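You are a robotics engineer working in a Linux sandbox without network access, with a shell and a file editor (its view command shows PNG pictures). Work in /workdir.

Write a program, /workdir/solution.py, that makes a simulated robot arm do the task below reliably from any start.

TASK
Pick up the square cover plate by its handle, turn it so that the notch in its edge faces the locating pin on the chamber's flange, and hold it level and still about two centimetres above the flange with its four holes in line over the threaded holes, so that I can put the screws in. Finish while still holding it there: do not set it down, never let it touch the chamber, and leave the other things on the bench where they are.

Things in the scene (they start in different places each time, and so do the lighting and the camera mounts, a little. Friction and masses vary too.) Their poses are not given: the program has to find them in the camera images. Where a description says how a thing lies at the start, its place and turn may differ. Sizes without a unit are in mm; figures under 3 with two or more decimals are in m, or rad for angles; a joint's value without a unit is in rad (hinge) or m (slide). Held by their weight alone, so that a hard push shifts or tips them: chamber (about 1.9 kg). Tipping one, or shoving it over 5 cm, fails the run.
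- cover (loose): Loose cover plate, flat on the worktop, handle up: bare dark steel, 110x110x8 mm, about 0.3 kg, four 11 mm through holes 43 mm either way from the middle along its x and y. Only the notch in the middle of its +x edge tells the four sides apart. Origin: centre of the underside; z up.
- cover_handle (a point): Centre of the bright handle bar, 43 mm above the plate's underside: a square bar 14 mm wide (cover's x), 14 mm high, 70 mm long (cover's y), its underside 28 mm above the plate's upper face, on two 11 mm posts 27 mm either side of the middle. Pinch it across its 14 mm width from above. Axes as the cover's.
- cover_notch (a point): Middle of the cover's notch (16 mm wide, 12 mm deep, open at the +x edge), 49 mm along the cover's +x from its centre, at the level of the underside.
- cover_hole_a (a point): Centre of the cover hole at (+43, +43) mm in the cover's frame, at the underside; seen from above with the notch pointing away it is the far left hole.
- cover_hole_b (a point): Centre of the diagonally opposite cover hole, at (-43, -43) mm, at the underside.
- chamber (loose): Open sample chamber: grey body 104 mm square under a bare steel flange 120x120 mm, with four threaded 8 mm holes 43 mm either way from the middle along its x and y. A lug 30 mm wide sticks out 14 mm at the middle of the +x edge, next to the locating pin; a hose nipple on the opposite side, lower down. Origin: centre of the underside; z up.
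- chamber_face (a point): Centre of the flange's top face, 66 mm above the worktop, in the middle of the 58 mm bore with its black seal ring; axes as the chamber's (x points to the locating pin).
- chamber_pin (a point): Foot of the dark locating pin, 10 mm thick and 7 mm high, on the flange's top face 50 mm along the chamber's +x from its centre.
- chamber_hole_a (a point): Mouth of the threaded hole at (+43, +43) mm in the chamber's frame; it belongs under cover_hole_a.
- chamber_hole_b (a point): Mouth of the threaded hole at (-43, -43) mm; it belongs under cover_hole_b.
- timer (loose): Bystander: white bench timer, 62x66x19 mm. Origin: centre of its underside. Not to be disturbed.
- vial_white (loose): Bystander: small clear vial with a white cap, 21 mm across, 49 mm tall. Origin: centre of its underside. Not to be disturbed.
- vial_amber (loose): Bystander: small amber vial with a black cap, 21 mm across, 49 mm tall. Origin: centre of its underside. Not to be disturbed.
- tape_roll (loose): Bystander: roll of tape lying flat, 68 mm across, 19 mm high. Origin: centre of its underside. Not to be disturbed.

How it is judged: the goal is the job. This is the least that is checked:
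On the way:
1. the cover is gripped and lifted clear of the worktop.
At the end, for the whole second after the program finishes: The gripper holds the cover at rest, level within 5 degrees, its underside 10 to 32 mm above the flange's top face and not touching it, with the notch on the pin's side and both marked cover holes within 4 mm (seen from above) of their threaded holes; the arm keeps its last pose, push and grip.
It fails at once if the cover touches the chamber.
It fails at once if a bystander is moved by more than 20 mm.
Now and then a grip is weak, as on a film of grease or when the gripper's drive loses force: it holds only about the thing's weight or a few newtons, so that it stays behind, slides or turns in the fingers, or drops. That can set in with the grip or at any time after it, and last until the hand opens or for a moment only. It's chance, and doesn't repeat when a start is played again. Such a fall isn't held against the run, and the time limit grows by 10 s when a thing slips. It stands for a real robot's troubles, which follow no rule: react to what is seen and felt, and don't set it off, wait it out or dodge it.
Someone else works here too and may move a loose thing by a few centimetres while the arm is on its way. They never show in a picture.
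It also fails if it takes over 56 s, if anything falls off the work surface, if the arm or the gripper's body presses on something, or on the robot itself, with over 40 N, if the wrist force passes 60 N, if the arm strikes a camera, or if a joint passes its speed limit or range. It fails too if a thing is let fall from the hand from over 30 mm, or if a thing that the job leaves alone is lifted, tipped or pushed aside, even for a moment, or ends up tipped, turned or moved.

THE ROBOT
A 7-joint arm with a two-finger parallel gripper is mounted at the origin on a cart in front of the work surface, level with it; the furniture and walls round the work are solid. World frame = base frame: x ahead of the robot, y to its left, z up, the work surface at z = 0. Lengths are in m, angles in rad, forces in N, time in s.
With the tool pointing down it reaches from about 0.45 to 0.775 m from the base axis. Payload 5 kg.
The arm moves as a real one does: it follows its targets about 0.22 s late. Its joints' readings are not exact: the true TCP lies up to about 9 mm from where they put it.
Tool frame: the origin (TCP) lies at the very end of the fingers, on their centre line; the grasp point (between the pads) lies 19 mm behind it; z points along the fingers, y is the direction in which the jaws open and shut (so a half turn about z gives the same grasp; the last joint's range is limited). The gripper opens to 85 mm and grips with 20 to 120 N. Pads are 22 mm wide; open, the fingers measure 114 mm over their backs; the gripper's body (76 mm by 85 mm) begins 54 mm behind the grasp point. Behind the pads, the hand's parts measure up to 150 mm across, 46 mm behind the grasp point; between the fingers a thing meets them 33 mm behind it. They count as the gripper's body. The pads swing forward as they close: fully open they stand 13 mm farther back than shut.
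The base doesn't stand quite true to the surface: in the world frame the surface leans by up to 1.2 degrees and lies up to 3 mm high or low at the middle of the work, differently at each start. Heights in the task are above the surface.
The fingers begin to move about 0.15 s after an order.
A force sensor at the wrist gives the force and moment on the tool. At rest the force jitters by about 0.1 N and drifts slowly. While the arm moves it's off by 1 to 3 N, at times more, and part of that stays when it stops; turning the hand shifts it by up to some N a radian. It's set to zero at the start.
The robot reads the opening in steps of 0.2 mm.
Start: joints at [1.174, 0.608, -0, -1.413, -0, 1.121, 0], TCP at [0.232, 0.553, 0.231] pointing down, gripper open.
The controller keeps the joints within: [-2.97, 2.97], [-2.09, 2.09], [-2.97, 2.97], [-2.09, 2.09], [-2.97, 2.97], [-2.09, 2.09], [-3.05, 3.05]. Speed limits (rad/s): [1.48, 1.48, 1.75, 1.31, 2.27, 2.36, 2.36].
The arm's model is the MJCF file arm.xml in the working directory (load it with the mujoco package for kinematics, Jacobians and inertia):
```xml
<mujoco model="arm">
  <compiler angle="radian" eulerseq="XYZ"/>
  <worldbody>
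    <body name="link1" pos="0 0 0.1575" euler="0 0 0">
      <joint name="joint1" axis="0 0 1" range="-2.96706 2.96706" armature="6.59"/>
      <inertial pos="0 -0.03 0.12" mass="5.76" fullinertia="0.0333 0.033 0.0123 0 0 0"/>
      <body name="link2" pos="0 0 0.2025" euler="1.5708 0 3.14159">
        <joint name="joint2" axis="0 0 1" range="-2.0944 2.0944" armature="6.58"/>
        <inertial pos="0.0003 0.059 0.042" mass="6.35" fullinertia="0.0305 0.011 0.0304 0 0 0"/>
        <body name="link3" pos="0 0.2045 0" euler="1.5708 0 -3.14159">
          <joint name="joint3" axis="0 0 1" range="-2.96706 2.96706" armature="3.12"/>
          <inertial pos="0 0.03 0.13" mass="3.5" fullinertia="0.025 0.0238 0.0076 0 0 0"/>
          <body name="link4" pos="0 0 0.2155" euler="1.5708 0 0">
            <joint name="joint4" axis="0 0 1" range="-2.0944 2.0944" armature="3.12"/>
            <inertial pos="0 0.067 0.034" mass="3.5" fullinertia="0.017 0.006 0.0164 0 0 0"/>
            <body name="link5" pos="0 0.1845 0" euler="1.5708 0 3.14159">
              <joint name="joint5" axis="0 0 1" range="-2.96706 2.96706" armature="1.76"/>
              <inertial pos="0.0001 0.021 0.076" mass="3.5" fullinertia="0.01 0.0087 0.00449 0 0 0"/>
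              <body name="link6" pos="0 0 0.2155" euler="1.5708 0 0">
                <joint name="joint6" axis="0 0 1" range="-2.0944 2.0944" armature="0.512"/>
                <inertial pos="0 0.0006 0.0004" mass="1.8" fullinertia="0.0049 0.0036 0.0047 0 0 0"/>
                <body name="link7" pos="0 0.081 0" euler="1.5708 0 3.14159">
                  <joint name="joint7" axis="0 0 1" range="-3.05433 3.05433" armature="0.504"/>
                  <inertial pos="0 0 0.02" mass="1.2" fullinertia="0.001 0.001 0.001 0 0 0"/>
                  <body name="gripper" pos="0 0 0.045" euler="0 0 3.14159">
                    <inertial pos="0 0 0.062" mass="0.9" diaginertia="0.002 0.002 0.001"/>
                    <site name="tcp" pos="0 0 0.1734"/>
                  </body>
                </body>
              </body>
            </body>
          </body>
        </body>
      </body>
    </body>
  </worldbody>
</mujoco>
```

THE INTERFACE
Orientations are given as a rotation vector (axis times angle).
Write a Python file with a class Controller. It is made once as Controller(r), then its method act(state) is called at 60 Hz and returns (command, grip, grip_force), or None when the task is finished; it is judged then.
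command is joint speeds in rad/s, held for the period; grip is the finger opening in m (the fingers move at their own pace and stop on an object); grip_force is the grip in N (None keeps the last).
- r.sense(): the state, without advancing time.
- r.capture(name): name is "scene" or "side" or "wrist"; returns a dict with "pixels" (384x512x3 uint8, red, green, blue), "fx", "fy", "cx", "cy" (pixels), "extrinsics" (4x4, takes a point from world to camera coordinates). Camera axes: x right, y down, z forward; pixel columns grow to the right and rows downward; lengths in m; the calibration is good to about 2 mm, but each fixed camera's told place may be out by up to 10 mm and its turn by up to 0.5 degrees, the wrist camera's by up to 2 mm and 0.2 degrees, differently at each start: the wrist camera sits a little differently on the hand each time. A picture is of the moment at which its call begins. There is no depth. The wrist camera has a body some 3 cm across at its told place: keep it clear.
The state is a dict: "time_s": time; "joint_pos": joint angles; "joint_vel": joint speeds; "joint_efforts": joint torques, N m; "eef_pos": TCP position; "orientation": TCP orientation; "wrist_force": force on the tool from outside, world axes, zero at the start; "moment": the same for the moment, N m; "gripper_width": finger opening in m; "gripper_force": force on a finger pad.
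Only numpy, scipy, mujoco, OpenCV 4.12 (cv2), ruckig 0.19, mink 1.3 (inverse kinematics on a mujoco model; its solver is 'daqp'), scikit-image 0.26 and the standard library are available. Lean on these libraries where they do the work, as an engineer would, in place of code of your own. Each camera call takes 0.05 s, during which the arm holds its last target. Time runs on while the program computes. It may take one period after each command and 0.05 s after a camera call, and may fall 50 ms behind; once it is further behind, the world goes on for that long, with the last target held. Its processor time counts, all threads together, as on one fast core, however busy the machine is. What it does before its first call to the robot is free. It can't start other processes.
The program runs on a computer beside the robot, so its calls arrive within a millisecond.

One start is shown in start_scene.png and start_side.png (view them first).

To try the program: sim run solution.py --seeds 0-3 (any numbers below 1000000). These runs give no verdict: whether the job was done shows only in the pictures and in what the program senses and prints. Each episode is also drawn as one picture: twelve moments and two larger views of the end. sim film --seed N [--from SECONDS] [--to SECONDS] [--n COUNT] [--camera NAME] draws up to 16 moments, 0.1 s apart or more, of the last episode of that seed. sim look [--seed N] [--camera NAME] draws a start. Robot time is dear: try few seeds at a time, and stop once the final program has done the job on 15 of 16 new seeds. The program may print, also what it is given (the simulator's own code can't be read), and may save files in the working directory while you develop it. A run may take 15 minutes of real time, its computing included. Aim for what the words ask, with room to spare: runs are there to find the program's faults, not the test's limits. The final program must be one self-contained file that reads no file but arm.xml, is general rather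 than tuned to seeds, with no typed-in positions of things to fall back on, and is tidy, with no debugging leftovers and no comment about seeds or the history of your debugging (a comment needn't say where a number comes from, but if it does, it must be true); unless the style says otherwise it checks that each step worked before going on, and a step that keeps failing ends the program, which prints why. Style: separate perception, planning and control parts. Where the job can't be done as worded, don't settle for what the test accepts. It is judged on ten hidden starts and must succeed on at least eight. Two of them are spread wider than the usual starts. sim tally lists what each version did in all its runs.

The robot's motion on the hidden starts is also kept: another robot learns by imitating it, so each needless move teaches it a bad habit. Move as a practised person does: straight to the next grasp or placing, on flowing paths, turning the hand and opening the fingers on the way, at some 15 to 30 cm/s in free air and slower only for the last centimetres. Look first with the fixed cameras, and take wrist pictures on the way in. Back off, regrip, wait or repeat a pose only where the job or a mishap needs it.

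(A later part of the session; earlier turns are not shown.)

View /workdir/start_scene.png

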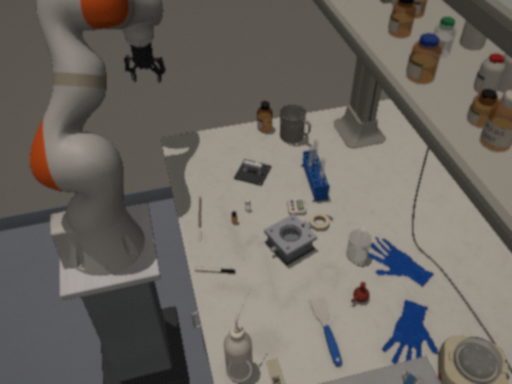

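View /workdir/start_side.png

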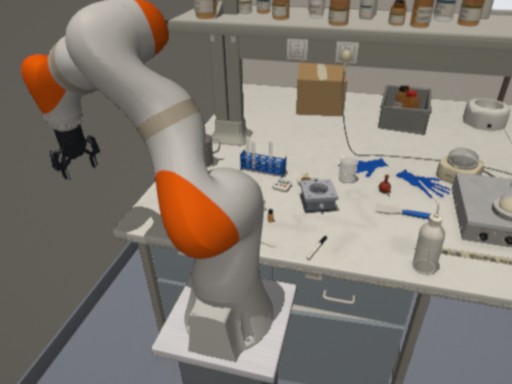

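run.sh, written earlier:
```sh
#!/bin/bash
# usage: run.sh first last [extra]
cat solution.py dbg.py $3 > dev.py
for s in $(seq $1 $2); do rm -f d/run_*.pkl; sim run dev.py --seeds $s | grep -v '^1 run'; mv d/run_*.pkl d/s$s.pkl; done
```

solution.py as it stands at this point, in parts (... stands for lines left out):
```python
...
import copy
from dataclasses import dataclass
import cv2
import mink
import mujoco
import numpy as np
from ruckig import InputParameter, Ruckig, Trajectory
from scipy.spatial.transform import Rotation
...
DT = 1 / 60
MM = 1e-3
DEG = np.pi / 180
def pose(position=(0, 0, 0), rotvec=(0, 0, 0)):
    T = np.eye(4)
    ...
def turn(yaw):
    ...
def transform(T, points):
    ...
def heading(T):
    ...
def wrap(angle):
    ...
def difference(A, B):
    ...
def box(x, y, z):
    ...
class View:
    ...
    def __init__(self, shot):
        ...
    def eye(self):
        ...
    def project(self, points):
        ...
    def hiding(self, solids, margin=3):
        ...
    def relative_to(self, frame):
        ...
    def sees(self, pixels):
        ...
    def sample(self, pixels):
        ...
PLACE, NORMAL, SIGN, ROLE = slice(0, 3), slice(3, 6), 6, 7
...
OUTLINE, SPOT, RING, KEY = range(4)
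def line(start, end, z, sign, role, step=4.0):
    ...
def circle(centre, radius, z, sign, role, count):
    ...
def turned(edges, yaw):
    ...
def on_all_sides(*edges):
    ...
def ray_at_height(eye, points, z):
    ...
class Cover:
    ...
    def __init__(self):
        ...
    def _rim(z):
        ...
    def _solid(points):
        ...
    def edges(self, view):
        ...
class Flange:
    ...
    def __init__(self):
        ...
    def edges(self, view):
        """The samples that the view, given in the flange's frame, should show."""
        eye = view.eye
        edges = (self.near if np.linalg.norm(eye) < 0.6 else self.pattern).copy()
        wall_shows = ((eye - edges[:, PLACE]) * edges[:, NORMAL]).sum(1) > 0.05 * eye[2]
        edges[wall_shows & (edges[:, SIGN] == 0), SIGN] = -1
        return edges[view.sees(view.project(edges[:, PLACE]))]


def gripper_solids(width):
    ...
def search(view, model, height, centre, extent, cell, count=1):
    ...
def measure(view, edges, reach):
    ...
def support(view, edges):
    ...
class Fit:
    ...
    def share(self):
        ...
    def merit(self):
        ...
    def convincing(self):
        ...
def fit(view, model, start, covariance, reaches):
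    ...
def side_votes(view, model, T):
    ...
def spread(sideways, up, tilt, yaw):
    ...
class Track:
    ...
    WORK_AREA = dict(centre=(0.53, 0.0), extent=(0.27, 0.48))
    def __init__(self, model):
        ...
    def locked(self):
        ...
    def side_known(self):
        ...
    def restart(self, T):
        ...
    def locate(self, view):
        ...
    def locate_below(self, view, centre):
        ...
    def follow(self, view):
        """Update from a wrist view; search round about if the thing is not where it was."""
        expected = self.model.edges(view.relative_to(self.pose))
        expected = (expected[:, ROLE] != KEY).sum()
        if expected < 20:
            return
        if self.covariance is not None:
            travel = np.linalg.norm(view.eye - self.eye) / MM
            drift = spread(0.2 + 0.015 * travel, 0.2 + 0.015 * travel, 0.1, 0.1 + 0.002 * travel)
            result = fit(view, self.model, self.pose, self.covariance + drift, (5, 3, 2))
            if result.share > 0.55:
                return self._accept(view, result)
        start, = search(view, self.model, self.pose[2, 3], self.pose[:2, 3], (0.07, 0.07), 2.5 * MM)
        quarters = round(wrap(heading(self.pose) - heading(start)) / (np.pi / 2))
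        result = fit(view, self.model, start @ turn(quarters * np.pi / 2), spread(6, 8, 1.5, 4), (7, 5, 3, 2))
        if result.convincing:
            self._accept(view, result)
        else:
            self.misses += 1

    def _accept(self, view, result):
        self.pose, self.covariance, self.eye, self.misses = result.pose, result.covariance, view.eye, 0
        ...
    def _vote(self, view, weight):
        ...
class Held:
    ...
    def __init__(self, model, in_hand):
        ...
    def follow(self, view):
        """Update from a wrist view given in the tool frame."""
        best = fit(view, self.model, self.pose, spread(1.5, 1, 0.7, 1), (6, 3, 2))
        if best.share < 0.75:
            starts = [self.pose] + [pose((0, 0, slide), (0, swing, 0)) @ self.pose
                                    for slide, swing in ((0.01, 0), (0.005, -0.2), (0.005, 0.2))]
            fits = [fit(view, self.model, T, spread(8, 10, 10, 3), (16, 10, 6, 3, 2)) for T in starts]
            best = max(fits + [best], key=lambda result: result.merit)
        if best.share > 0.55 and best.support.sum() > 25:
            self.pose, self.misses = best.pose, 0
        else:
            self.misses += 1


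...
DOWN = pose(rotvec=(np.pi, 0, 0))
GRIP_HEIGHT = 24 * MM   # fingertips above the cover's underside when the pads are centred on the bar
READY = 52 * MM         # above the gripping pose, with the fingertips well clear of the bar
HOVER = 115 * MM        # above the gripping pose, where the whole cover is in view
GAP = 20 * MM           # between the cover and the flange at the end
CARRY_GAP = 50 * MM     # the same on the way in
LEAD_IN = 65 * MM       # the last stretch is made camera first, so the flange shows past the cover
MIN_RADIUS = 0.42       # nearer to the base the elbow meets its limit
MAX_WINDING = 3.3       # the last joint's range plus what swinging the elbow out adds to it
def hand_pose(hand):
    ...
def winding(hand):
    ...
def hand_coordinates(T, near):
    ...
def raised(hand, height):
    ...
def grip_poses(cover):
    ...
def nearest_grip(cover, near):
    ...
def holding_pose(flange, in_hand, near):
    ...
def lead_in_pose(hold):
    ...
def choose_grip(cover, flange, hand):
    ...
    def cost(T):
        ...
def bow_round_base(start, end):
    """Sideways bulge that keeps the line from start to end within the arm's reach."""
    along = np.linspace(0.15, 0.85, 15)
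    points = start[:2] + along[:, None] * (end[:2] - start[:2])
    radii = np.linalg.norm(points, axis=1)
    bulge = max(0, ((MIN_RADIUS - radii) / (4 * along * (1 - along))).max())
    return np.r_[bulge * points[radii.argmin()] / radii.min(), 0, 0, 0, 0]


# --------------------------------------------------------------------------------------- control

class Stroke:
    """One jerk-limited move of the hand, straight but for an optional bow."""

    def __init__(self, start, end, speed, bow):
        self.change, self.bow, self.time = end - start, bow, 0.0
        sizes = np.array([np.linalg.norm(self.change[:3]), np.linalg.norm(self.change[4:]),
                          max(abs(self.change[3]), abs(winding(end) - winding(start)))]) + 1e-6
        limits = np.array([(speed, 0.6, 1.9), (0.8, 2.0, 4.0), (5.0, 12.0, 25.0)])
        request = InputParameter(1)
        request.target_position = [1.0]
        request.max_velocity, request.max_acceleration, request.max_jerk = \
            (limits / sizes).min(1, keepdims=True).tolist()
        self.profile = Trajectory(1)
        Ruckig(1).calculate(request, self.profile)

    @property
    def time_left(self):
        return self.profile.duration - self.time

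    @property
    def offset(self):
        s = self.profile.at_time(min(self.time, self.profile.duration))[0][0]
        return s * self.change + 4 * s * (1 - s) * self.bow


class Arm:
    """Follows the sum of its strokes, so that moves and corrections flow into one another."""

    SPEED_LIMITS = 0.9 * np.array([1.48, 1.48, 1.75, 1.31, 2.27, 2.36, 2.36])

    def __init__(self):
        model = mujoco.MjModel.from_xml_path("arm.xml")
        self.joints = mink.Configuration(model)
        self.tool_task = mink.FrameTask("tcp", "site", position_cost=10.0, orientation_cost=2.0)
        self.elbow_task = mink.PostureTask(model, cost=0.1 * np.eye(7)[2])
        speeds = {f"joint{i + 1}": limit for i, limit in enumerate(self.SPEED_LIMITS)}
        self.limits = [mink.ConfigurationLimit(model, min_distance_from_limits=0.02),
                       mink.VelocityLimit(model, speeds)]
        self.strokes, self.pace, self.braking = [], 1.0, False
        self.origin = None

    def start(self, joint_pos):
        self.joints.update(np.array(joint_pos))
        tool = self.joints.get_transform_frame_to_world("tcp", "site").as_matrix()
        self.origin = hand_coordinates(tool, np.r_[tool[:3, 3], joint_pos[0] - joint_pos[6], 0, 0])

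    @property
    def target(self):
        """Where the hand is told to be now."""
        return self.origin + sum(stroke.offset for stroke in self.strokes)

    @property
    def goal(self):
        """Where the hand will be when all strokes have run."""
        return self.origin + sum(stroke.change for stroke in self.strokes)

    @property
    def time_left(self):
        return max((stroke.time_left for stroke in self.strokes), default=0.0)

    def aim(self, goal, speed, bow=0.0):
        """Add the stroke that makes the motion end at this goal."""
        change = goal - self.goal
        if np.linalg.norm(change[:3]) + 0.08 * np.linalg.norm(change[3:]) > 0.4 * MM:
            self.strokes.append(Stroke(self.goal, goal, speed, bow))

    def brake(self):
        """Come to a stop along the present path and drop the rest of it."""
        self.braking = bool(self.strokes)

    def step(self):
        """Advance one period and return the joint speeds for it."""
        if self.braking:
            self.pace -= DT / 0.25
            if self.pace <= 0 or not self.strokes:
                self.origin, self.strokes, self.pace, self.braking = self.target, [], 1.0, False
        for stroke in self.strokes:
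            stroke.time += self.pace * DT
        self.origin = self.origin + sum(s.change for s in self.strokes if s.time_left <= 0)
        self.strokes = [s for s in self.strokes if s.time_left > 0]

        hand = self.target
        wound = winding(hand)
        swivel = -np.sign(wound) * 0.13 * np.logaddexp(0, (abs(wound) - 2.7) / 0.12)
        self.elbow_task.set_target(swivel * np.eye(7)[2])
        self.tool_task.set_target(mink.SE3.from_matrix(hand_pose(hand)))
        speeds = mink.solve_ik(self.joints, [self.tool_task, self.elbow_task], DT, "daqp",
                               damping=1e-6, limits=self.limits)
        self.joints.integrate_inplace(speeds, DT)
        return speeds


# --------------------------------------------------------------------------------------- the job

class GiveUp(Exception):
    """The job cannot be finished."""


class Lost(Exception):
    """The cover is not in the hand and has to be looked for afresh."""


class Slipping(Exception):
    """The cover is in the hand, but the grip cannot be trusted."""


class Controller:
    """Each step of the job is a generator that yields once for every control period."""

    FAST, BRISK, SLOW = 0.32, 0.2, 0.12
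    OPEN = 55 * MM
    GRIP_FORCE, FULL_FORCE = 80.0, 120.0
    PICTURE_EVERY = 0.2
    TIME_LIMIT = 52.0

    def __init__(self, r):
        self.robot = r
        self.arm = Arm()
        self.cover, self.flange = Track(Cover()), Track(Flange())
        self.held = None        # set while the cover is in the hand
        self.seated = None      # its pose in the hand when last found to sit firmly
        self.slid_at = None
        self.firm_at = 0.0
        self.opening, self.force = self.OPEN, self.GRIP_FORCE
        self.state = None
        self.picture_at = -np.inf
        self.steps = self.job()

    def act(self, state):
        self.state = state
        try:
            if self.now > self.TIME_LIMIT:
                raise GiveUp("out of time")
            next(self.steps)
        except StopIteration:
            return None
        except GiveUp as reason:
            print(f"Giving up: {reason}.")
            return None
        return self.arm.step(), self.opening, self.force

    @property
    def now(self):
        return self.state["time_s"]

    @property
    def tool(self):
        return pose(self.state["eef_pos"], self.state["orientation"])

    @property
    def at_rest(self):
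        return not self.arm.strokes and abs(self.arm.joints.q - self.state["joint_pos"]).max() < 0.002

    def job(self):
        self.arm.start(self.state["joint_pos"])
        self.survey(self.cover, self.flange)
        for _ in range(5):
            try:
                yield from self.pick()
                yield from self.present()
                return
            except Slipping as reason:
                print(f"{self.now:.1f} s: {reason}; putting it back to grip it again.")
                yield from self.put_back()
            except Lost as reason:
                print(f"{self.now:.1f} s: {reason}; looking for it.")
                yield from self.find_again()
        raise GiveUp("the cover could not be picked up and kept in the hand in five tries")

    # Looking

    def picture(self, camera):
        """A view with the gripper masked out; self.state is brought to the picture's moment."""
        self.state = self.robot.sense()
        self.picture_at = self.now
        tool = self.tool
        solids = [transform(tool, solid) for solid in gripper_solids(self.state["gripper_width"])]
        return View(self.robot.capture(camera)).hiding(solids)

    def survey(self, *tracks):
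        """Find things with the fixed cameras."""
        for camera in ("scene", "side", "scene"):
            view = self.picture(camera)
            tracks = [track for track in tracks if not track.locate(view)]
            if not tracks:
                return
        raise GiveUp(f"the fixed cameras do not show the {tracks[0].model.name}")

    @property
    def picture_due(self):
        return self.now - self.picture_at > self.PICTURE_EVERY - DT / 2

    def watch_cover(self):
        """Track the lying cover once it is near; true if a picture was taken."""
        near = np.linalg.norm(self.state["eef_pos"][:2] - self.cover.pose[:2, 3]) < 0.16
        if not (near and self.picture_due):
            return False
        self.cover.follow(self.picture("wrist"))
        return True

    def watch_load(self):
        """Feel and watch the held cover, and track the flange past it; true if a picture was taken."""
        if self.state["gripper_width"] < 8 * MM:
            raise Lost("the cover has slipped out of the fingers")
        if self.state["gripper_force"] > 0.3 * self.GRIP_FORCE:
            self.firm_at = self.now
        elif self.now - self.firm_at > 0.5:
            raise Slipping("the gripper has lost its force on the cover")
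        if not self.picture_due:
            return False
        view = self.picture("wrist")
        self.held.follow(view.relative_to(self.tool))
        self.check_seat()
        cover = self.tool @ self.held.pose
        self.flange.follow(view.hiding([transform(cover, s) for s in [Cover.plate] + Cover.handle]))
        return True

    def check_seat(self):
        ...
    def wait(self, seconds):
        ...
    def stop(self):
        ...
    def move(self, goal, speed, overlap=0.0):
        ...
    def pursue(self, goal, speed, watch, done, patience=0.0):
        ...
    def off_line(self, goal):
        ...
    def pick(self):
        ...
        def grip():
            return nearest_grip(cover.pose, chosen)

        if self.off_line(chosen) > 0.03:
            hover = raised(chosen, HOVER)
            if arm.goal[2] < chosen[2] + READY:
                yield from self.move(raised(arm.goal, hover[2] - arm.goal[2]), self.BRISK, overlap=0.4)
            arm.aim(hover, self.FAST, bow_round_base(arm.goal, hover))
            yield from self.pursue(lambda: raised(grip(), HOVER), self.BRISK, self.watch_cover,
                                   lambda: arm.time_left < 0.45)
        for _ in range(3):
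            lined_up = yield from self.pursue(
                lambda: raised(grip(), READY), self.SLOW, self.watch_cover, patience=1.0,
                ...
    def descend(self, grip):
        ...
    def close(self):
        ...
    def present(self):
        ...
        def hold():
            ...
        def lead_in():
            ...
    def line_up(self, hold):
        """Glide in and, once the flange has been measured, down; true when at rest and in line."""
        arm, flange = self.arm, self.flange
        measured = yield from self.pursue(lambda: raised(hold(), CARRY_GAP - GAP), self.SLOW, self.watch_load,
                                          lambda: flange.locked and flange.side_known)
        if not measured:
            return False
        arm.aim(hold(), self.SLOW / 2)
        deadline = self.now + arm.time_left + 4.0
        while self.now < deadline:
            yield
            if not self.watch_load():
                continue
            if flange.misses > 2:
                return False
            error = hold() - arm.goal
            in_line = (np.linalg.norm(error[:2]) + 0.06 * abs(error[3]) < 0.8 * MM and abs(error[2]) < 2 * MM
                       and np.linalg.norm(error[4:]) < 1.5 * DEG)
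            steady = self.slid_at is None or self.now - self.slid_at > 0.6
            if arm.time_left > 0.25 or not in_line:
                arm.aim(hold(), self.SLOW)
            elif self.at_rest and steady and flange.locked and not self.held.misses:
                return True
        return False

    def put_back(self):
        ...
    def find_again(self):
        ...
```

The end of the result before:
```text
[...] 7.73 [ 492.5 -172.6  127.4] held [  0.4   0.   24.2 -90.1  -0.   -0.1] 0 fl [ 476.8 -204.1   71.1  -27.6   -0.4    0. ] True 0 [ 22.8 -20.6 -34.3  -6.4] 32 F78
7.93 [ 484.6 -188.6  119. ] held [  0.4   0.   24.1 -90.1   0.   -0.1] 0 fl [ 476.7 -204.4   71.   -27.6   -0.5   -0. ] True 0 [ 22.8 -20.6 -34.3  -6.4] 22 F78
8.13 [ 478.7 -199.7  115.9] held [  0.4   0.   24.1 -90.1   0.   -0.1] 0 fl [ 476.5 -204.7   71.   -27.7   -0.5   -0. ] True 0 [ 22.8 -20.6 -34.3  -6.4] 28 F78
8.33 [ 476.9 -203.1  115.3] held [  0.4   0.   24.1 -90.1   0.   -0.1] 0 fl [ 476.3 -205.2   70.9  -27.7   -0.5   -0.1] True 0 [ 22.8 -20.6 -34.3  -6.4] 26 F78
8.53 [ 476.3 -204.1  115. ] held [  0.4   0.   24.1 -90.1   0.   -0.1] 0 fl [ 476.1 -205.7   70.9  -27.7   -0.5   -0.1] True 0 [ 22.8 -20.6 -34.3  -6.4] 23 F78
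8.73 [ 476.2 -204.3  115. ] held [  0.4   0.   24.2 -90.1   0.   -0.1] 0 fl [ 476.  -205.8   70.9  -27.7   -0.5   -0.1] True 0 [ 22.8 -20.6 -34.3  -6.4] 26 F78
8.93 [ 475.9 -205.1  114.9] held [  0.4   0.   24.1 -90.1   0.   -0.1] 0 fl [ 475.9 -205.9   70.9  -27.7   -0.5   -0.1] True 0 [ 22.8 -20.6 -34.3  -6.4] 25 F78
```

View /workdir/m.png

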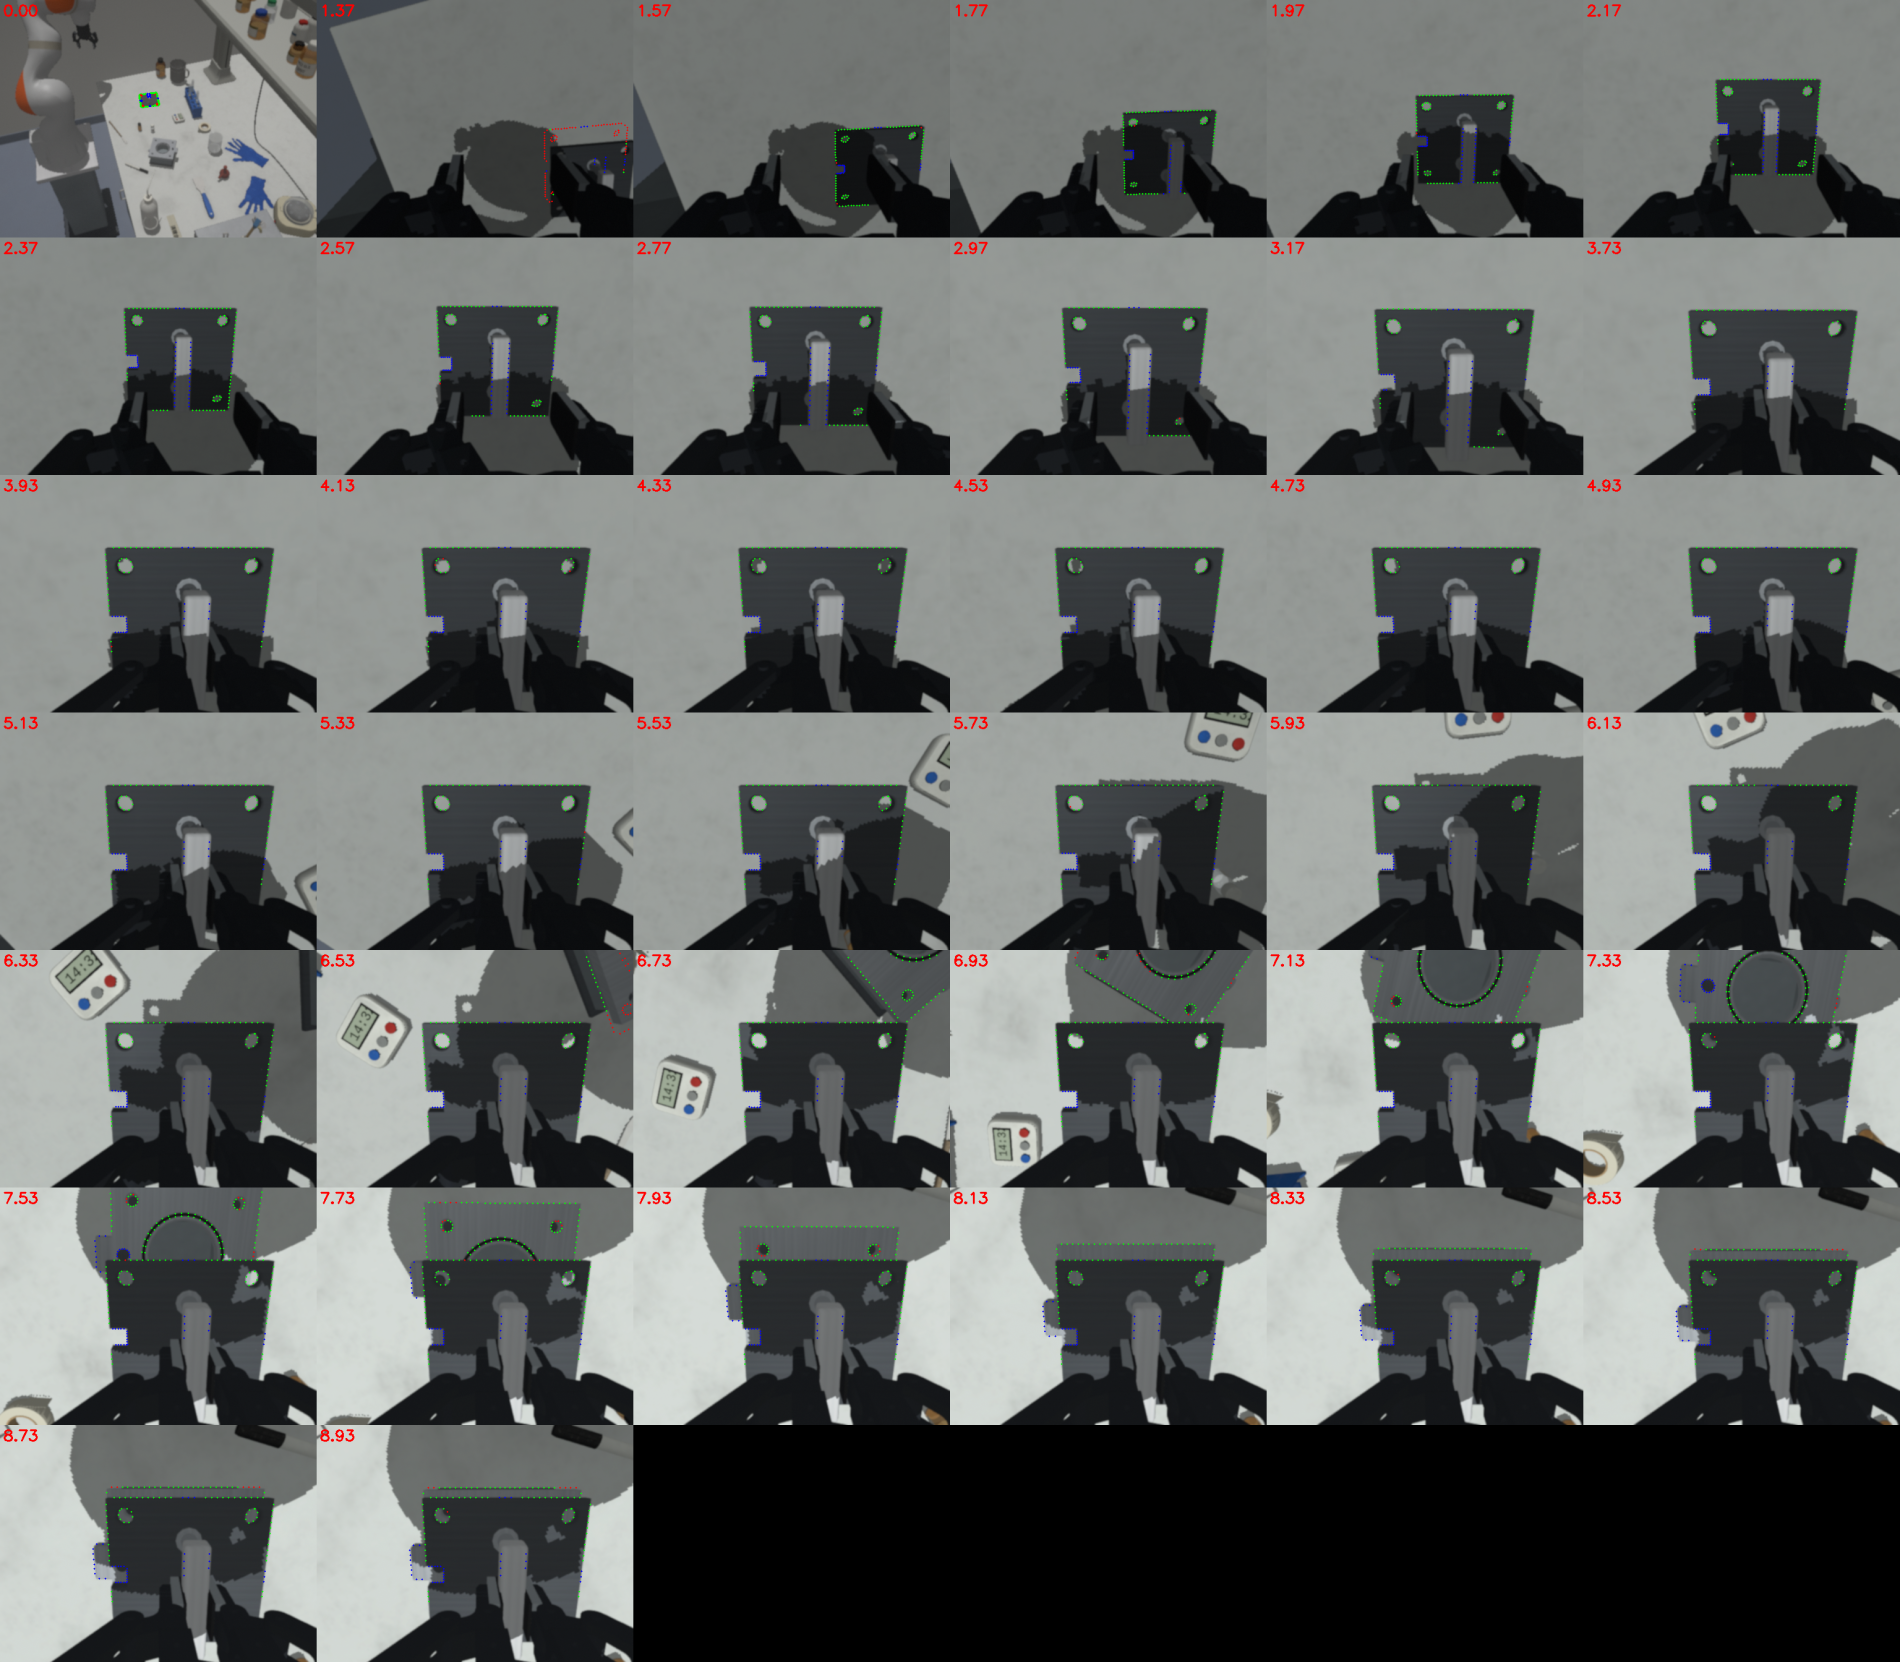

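```bash
cd /workdir; python -c "
import pickle,cv2,numpy as np
log,pics=pickle.load(open('d/s0.pkl','rb'))
cv2.imwrite('m.png',np.vstack([cv2.resize(pics[k]['shot']['pixels'][40:200,130:470,::-1].astype(np.float32)*2,None,fx=4,fy=4,interpolation=2) for k in(-5,-1)]).clip(0,255).astype(np.uint8))"
```

View /workdir/m.png

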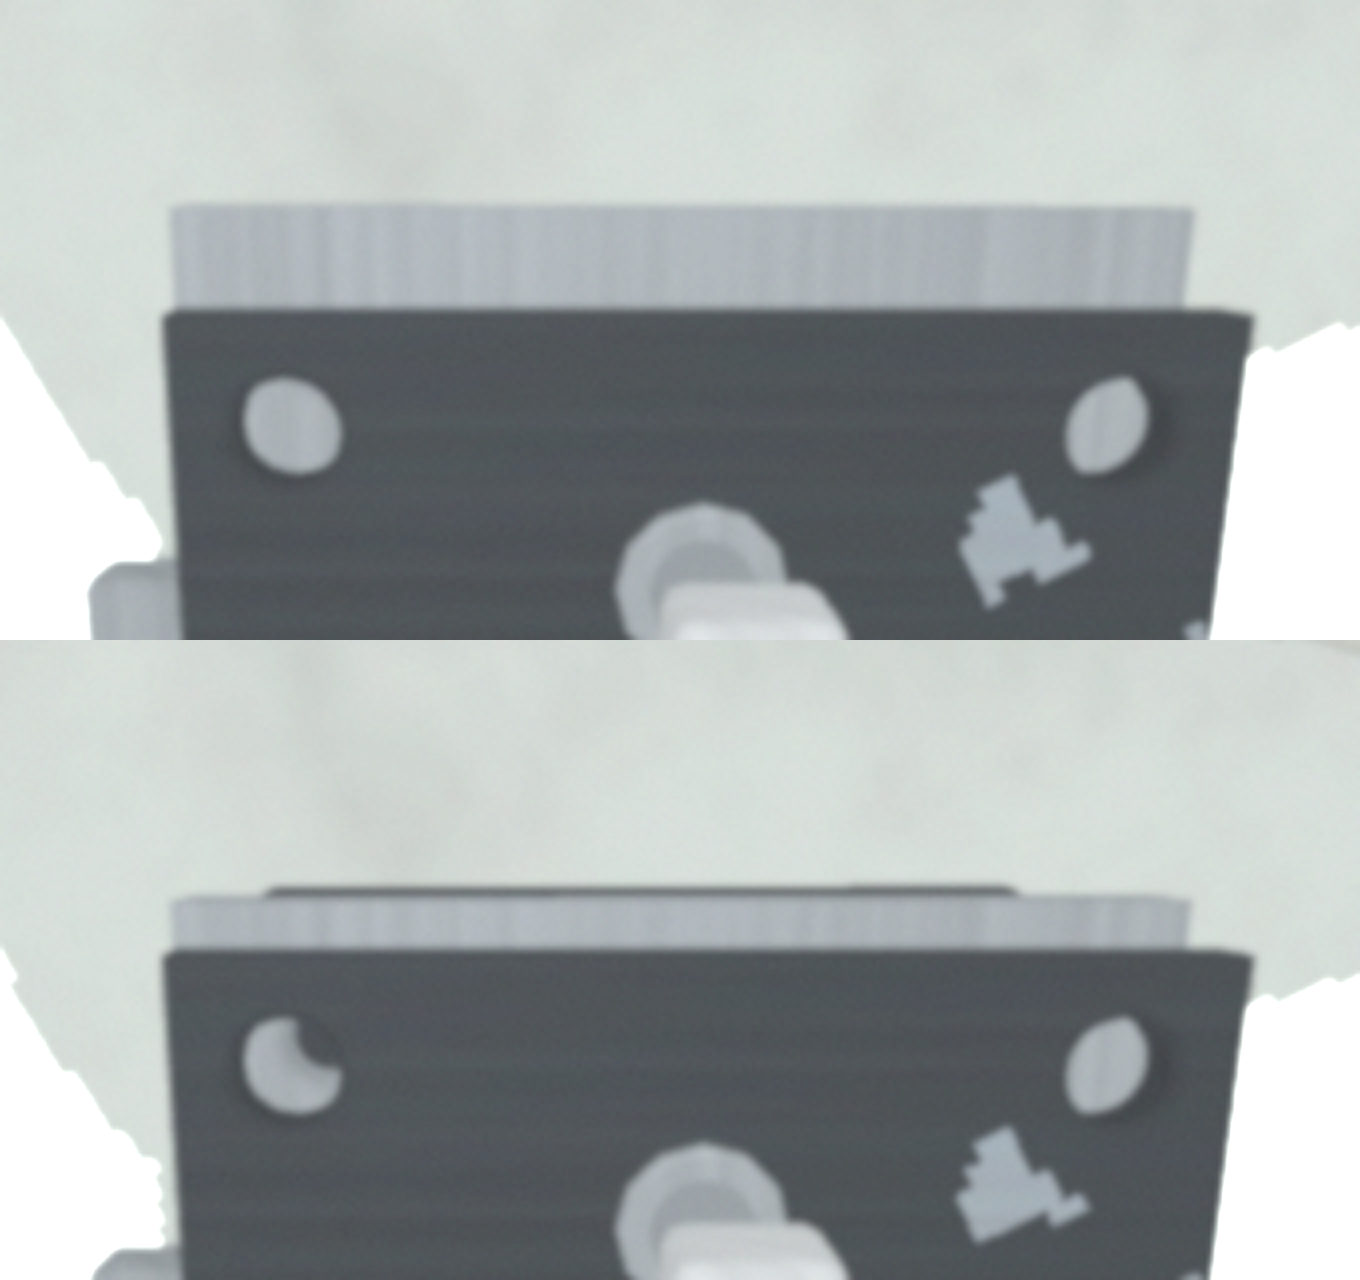

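```bash
cd /workdir; python - <<'E'
s=open('solution.py').read()
s=s.replace("> 0.05 * eye[2]","> 0.02 * eye[2]")
s=s.replace('''        """Update from a wrist view; search round about if the thing is not where it was."""
''','''        """Update from a wrist view; search round about if the thing is not where it was.

        A view that shows too little to stand on its own only confirms the pose.
        """
''')
s=s.replace('''        if self.covariance is not None:
            travel''','''        confirmed = False
        if self.covariance is not None:
            travel''')
s=s.replace('''            if result.share > 0.55:
                return self._accept(view, result)
''','''            if result.convincing:
                return self._accept(view, result)
            confirmed = result.share > 0.5
''')
s=s.replace('''        else:
            self.misses += 1

    def _accept''','''        else:
            self.misses = 0 if confirmed else self.misses + 1

    def _accept''')
s=s.replace("(speed, 0.6, 1.9)","(speed, 0.6, 2.0)")
s=s.replace("FAST, BRISK, SLOW = 0.32, 0.2, 0.12","FAST, BRISK, SLOW = 0.32, 0.24, 0.13")
s=s.replace("lambda: raised(grip(), READY), self.SLOW,","lambda: raised(grip(), READY), self.BRISK,")
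s=s.replace('''    PICTURE_EVERY = 0.2
''','')
s=s.replace('''    @property
    def picture_due(self):
        return self.now - self.picture_at > self.PICTURE_EVERY - DT / 2
''','''    def near(self, track):
        return np.linalg.norm(self.state["eef_pos"][:2] - track.pose[:2, 3]) < 0.17

    def picture_due(self, interval):
        return self.now - self.picture_at > interval - DT / 2
''')
s=s.replace('''        near = np.linalg.norm(self.state["eef_pos"][:2] - self.cover.pose[:2, 3]) < 0.16
        if not (near and self.picture_due):''','''        if not (self.near(self.cover) and self.picture_due(0.2)):''')
s=s.replace("        if not self.picture_due:","        if not self.picture_due(0.2 if self.near(self.flange) or self.slid_at else 0.3):")
open('solution.py','w').write(s)
E
cat > audit.py <<'E'
# final wrist picture against where the flange would be if the cover were exactly in line
import sys,pickle
from solution import *
np.set_printoptions(precision=1,suppress=True,linewidth=190)
out=[]
for n in sys.argv[1:]:
    log,pics=pickle.load(open(f'd/s{n}.pkl','rb'));p=pics[-1]
    if p['held'] is None: print(n,'not held');continue
    tool=pose(p['st']['eef_pos'],p['st']['orientation']);l=View(p['shot']).relative_to(tool@p['held']@pose((0,0,-.02)))
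    k=1 if l.eye[1]>0 else -1
    S=3;im=p['shot']['pixels'][...,::-1].astype(float);im=(im*min(2.2,130/np.median(im[90:105,200:400]))).clip(0,255).astype(np.uint8);im=cv2.resize(im,None,fx=S,fy=S,interpolation=2)
    e=np.vstack([on_all_sides(line((60,-60),(60,60),0,0,0,3)),on_all_sides(circle((43,43),4.4,0,1,1,16))]);e=e[e[:,1]*k>.035]
    for q in l.project(e[:,:3]):cv2.circle(im,tuple(((q+.5)*S-.5).round().astype(int)),1,(0,0,255),-1)
    im=im[70*S:170*S,145*S:460*S].copy();cv2.putText(im,n,(400,280),0,1.2,(0,255,255),2);out.append(im)
    P=np.array([x[0]['eef_pos'] for x in log]);t=np.array([x[0]['time_s'] for x in log]);Q=np.array([x[0]['joint_pos'] for x in log])
    print(n,'t %.1f'%t[-1],'vmax %.2f'%(np.linalg.norm(np.diff(P,axis=0),axis=1)/np.diff(t)).max(),'q7',Q[:,6].min().round(2),Q[:,6].max().round(2),'q4',Q[:,3].min().round(2),'q3',abs(Q[:,2]).max().round(2))
if len(out)%2:out.append(out[0]*0)
cv2.imwrite('m.png',np.vstack([np.hstack(out[i:i+2]) for i in range(0,len(out),2)]))
E
./run.sh 1 6; python audit.py 1 2 3 4 5 6
```

View /workdir/m.png

```text
seed 1: ran (8.82 s)
  peaks (forces smoothed over 0.04 s; joint_speed as a share of its limit): {'wrist_N': 14.5, 'joint_speed': 0.5}
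  printed:
    END t=7.5 err [-0.14 -0.63 19.93] yaw 0.05 tilt [ 0.7  -0.07] held [ 0.52 -1.86 24.33] cpu [ 59.32  61.7   68.39 262.35] 0.0
seed 1 drawn, picture: /workdir/pics/film_28_1.png
seed 2: ran (9.5 s)
  peaks (forces smoothed over 0.04 s; joint_speed as a share of its limit): {'wrist_N': 8.77, 'joint_speed': 0.65}; upsets: ['cover was moved 19 mm at 2.1 s']
  printed:
    END t=8.2 err [ 0.11  0.71 20.35] yaw 0.06 tilt [-0.73 -0.3 ] held [-0.3  -0.14 24.  ] cpu [ 52.32  60.94  62.92 165.6 ] 0.0
seed 2 drawn, picture: /workdir/pics/film_29_2.png
seed 3: ran (10.33 s)
  peaks (forces smoothed over 0.04 s; joint_speed as a share of its limit): {'wrist_N': 15.52, 'joint_speed': 0.63}; upsets: ['cover was moved 25 mm at 2.4 s']
  printed:
    END t=9.0 err [-0.08 -0.82 20.  ] yaw -0.05 tilt [-1.38  0.03] held [-0.4  -0.76 24.29] cpu [ 56.39  59.09  64.51 173.68] 0.0
seed 3 drawn, picture: /workdir/pics/film_30_3.png
seed 4: ran (9.83 s)
  peaks (forces smoothed over 0.04 s; joint_speed as a share of its limit): {'wrist_N': 12.22, 'joint_speed': 0.72}
  printed:
    END t=8.5 err [-0.11  1.39 20.03] yaw -0.04 tilt [0.06 0.07] held [ 0.53 -0.46 24.37] cpu [ 59.48  64.19  76.91 268.1 ] 0.0
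seed 4 drawn, picture: /workdir/pics/film_31_4.png
seed 5: ran (8.6 s)
  peaks (forces smoothed over 0.04 s; joint_speed as a share of its limit): {'wrist_N': 10.38, 'joint_speed': 0.49}
  printed:
    END t=7.2 err [ 0.09 -0.65 20.08] yaw -0.06 tilt [-1.76 -0.72] held [ 0.21 -0.02 24.19] cpu [ 54.58  55.11  58.03 202.85] 0.0
seed 5 drawn, picture: /workdir/pics/film_32_5.png
seed 6: ran (9.43 s)
  peaks (forces smoothed over 0.04 s; joint_speed as a share of its limit): {'wrist_N': 8.92, 'joint_speed': 0.68}
  printed:
    END t=8.1 err [-0.05  0.19 20.24] yaw -0.01 tilt [1.45 0.4 ] held [ 0.05  0.08 24.36] cpu [ 53.87  55.28  56.24 191.86] 0.0
seed 6 drawn, picture: /workdir/pics/film_33_6.png
1 t 7.5 vmax 0.32 q7 -1.66 0.0 q4 -2.02 q3 0.0
2 t 8.2 vmax 0.29 q7 -0.0 2.74 q4 -1.79 q3 0.23
3 t 9.0 vmax 0.33 q7 -1.45 1.01 q4 -2.02 q3 0.0
4 t 8.5 vmax 0.32 q7 -1.84 1.84 q4 -1.86 q3 0.0
5 t 7.2 vmax 0.32 q7 -1.21 0.0 q4 -1.98 q3 0.0
6 t 8.1 vmax 0.29 q7 -0.0 2.66 q4 -1.73 q3 0.11
```

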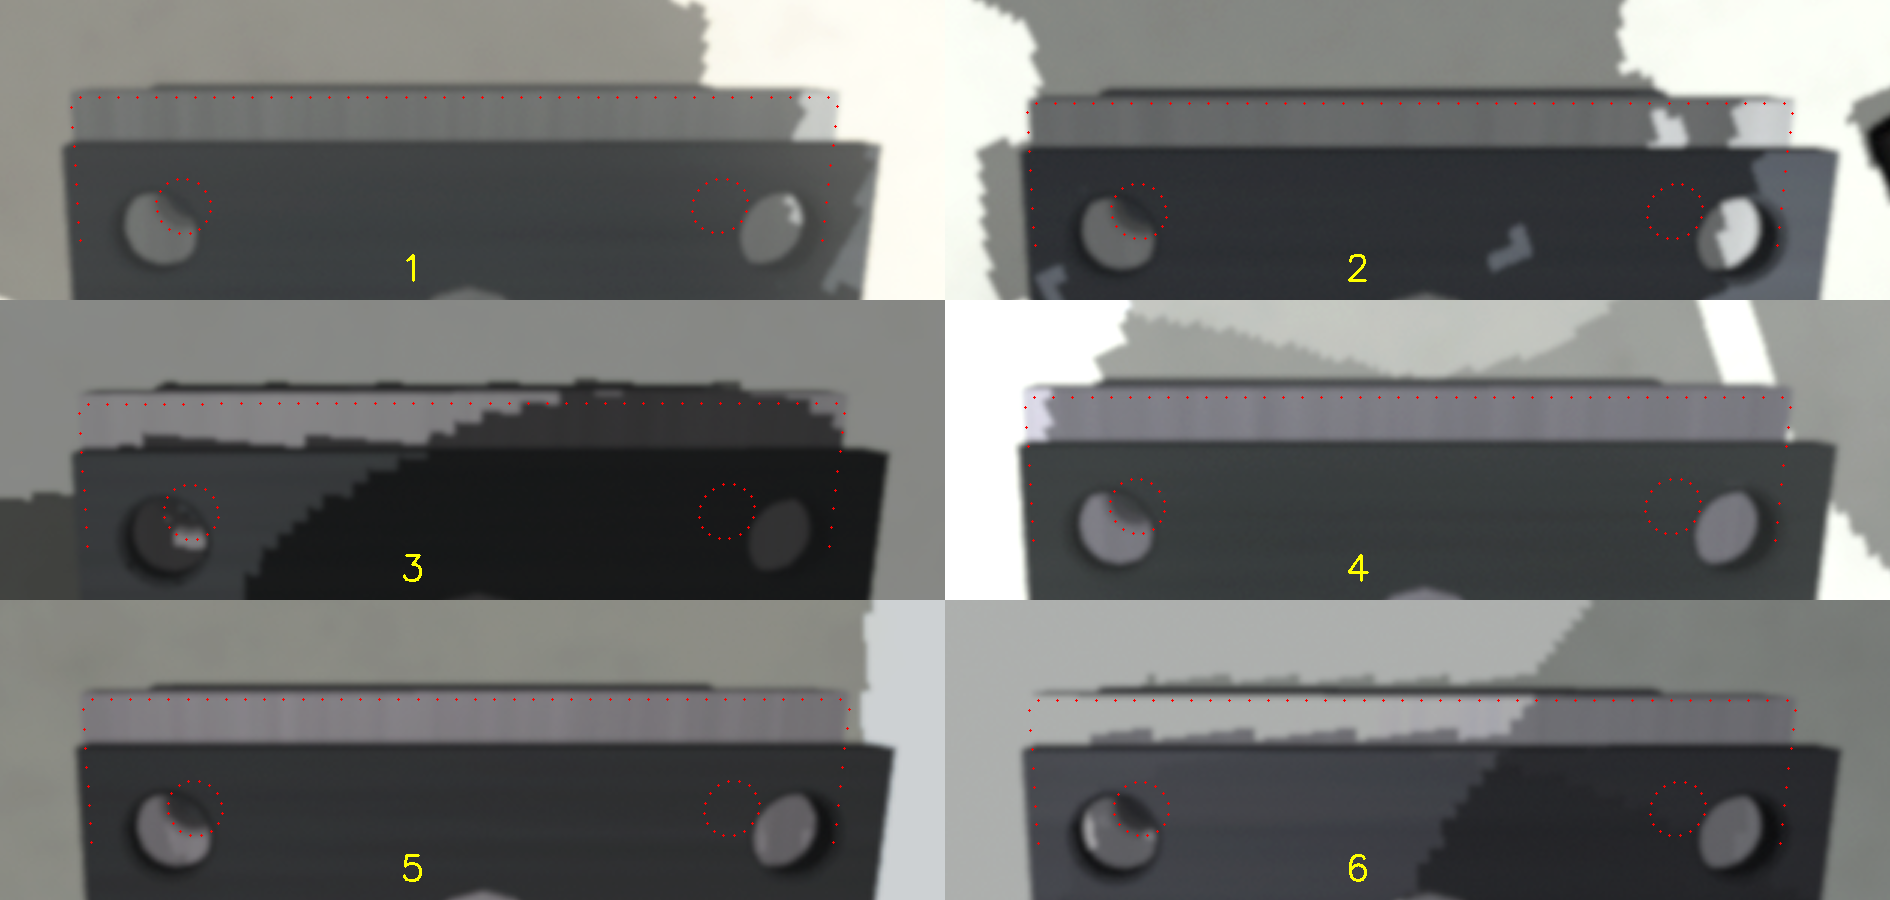

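```bash
cd /workdir; sed -i 's/\.max() < 0.002/.max() < 0.0012/; s/abs(error\[3\]) < 0.8 \* MM/abs(error[3]) < 0.7 * MM/' solution.py; python show.py 3 0 4.6; cat > prof.py <<'E'
import sys,pickle,cv2,numpy as np
out=[]
for n in sys.argv[1:]:
    log,pics=pickle.load(open(f'd/s{n}.pkl','rb'))
    P=np.array([x[0]['eef_pos'] for x in log]);t=np.array([x[0]['time_s'] for x in log]);Q=np.array([x[0]['joint_pos'] for x in log]);W=np.array([x[0]['gripper_width'] for x in log]);F=np.array([x[0]['gripper_force'] for x in log]);Z=np.array([x[0]['wrist_force'][2] for x in log])
    v=np.linalg.norm(np.diff(P,axis=0),axis=1)/np.diff(t);im=np.full((300,1800,3),255,np.uint8);k=1000/max(10,t[-1])
    pl=lambda x,y,c:cv2.polylines(im,[np.c_[x,y].round().astype(np.int32)],False,c,1,cv2.LINE_AA)
    for y in(.1,.2,.3):pl([0,1000],[290-800*y]*2,(220,)*3)
    for s in range(int(t[-1])+1):pl([s*k]*2,[0,300],(220,)*3)
    pl(t[1:]*k,290-800*v,(0,0,255));pl(t*k,290-800*P[:,2],(255,0,0));pl(t*k,150-40*Q[:,6],(0,150,0));pl(t*k,290-800*W,(0,0,0));pl(t*k,290-F,(200,0,200));pl(t*k,60-4*Z,(0,160,220))
    pl(1400-600*P[:,1],290-600*(P[:,0]-.22),(0,0,0));pl(1400-600*P[:,1],290-600*P[:,2],(255,0,0));cv2.putText(im,n,(5,25),0,.8,0,2);out.append(im)
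cv2.imwrite('m2.png',np.vstack(out))
E
python prof.py 1 2 3 4 5 6
```

View /workdir/m2.png

```text
0.00 [231.9 553.4 231.3] cover [ 442.3 -251.4   -0.1 -175.2    0.     0.1] False 0 [8.4 0.3 5.  0.8] 174
2.65 [437.1 -85.1 156.8] cover [ 437.7 -222.3   -3.1 -176.1   -0.2   -0.2] True 0 [12.  -3.7 -0.6 -8.9] 41
2.85 [ 440.9 -142.4  150.6] cover [ 437.8 -222.5   -2.4 -175.9   -0.8    0.2] True 0 [ 17.1 -11.9 -10.7 -16.4] 25
3.05 [ 442. -188.  145.] cover [ 437.7 -222.8   -2.1 -175.9   -1.3    0. ] True 0 [ 17.1 -11.9 -10.7 -16.4] 25
3.25 [ 440.3 -212.9  136.2] cover [ 437.7 -222.9   -2.2 -175.9   -1.3    0.1] True 0 [ 17.1 -11.9 -10.7 -16.4] 21
3.45 [ 438.2 -220.8  117.7] cover [ 437.6 -222.8   -2.2 -175.9   -1.4    0.1] True 0 [ 17.1 -11.9 -10.7 -16.4] 25
3.65 [ 437.5 -222.5   94.7] cover [ 437.7 -222.7   -1.9 -175.9   -1.4    0.1] True 0 [ 17.1 -11.9 -10.7 -16.4] 22
3.85 [ 437.3 -222.8   75.3] cover [ 437.7 -222.5   -1.9 -175.9   -1.5    0.1] True 0 [ 17.1 -11.9 -10.7 -16.4] 23
4.05 [ 437.3 -222.7   57.1] cover [ 437.7 -222.5   -1.9 -175.8   -1.5    0.1] True 0 [ 17.1 -11.9 -10.7 -16.4] 23
4.25 [ 437.2 -222.7   38.4] cover [ 437.7 -222.3   -1.7 -175.8   -1.5    0.1] True 0 [ 17.1 -11.9 -10.7 -16.4] 24
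```

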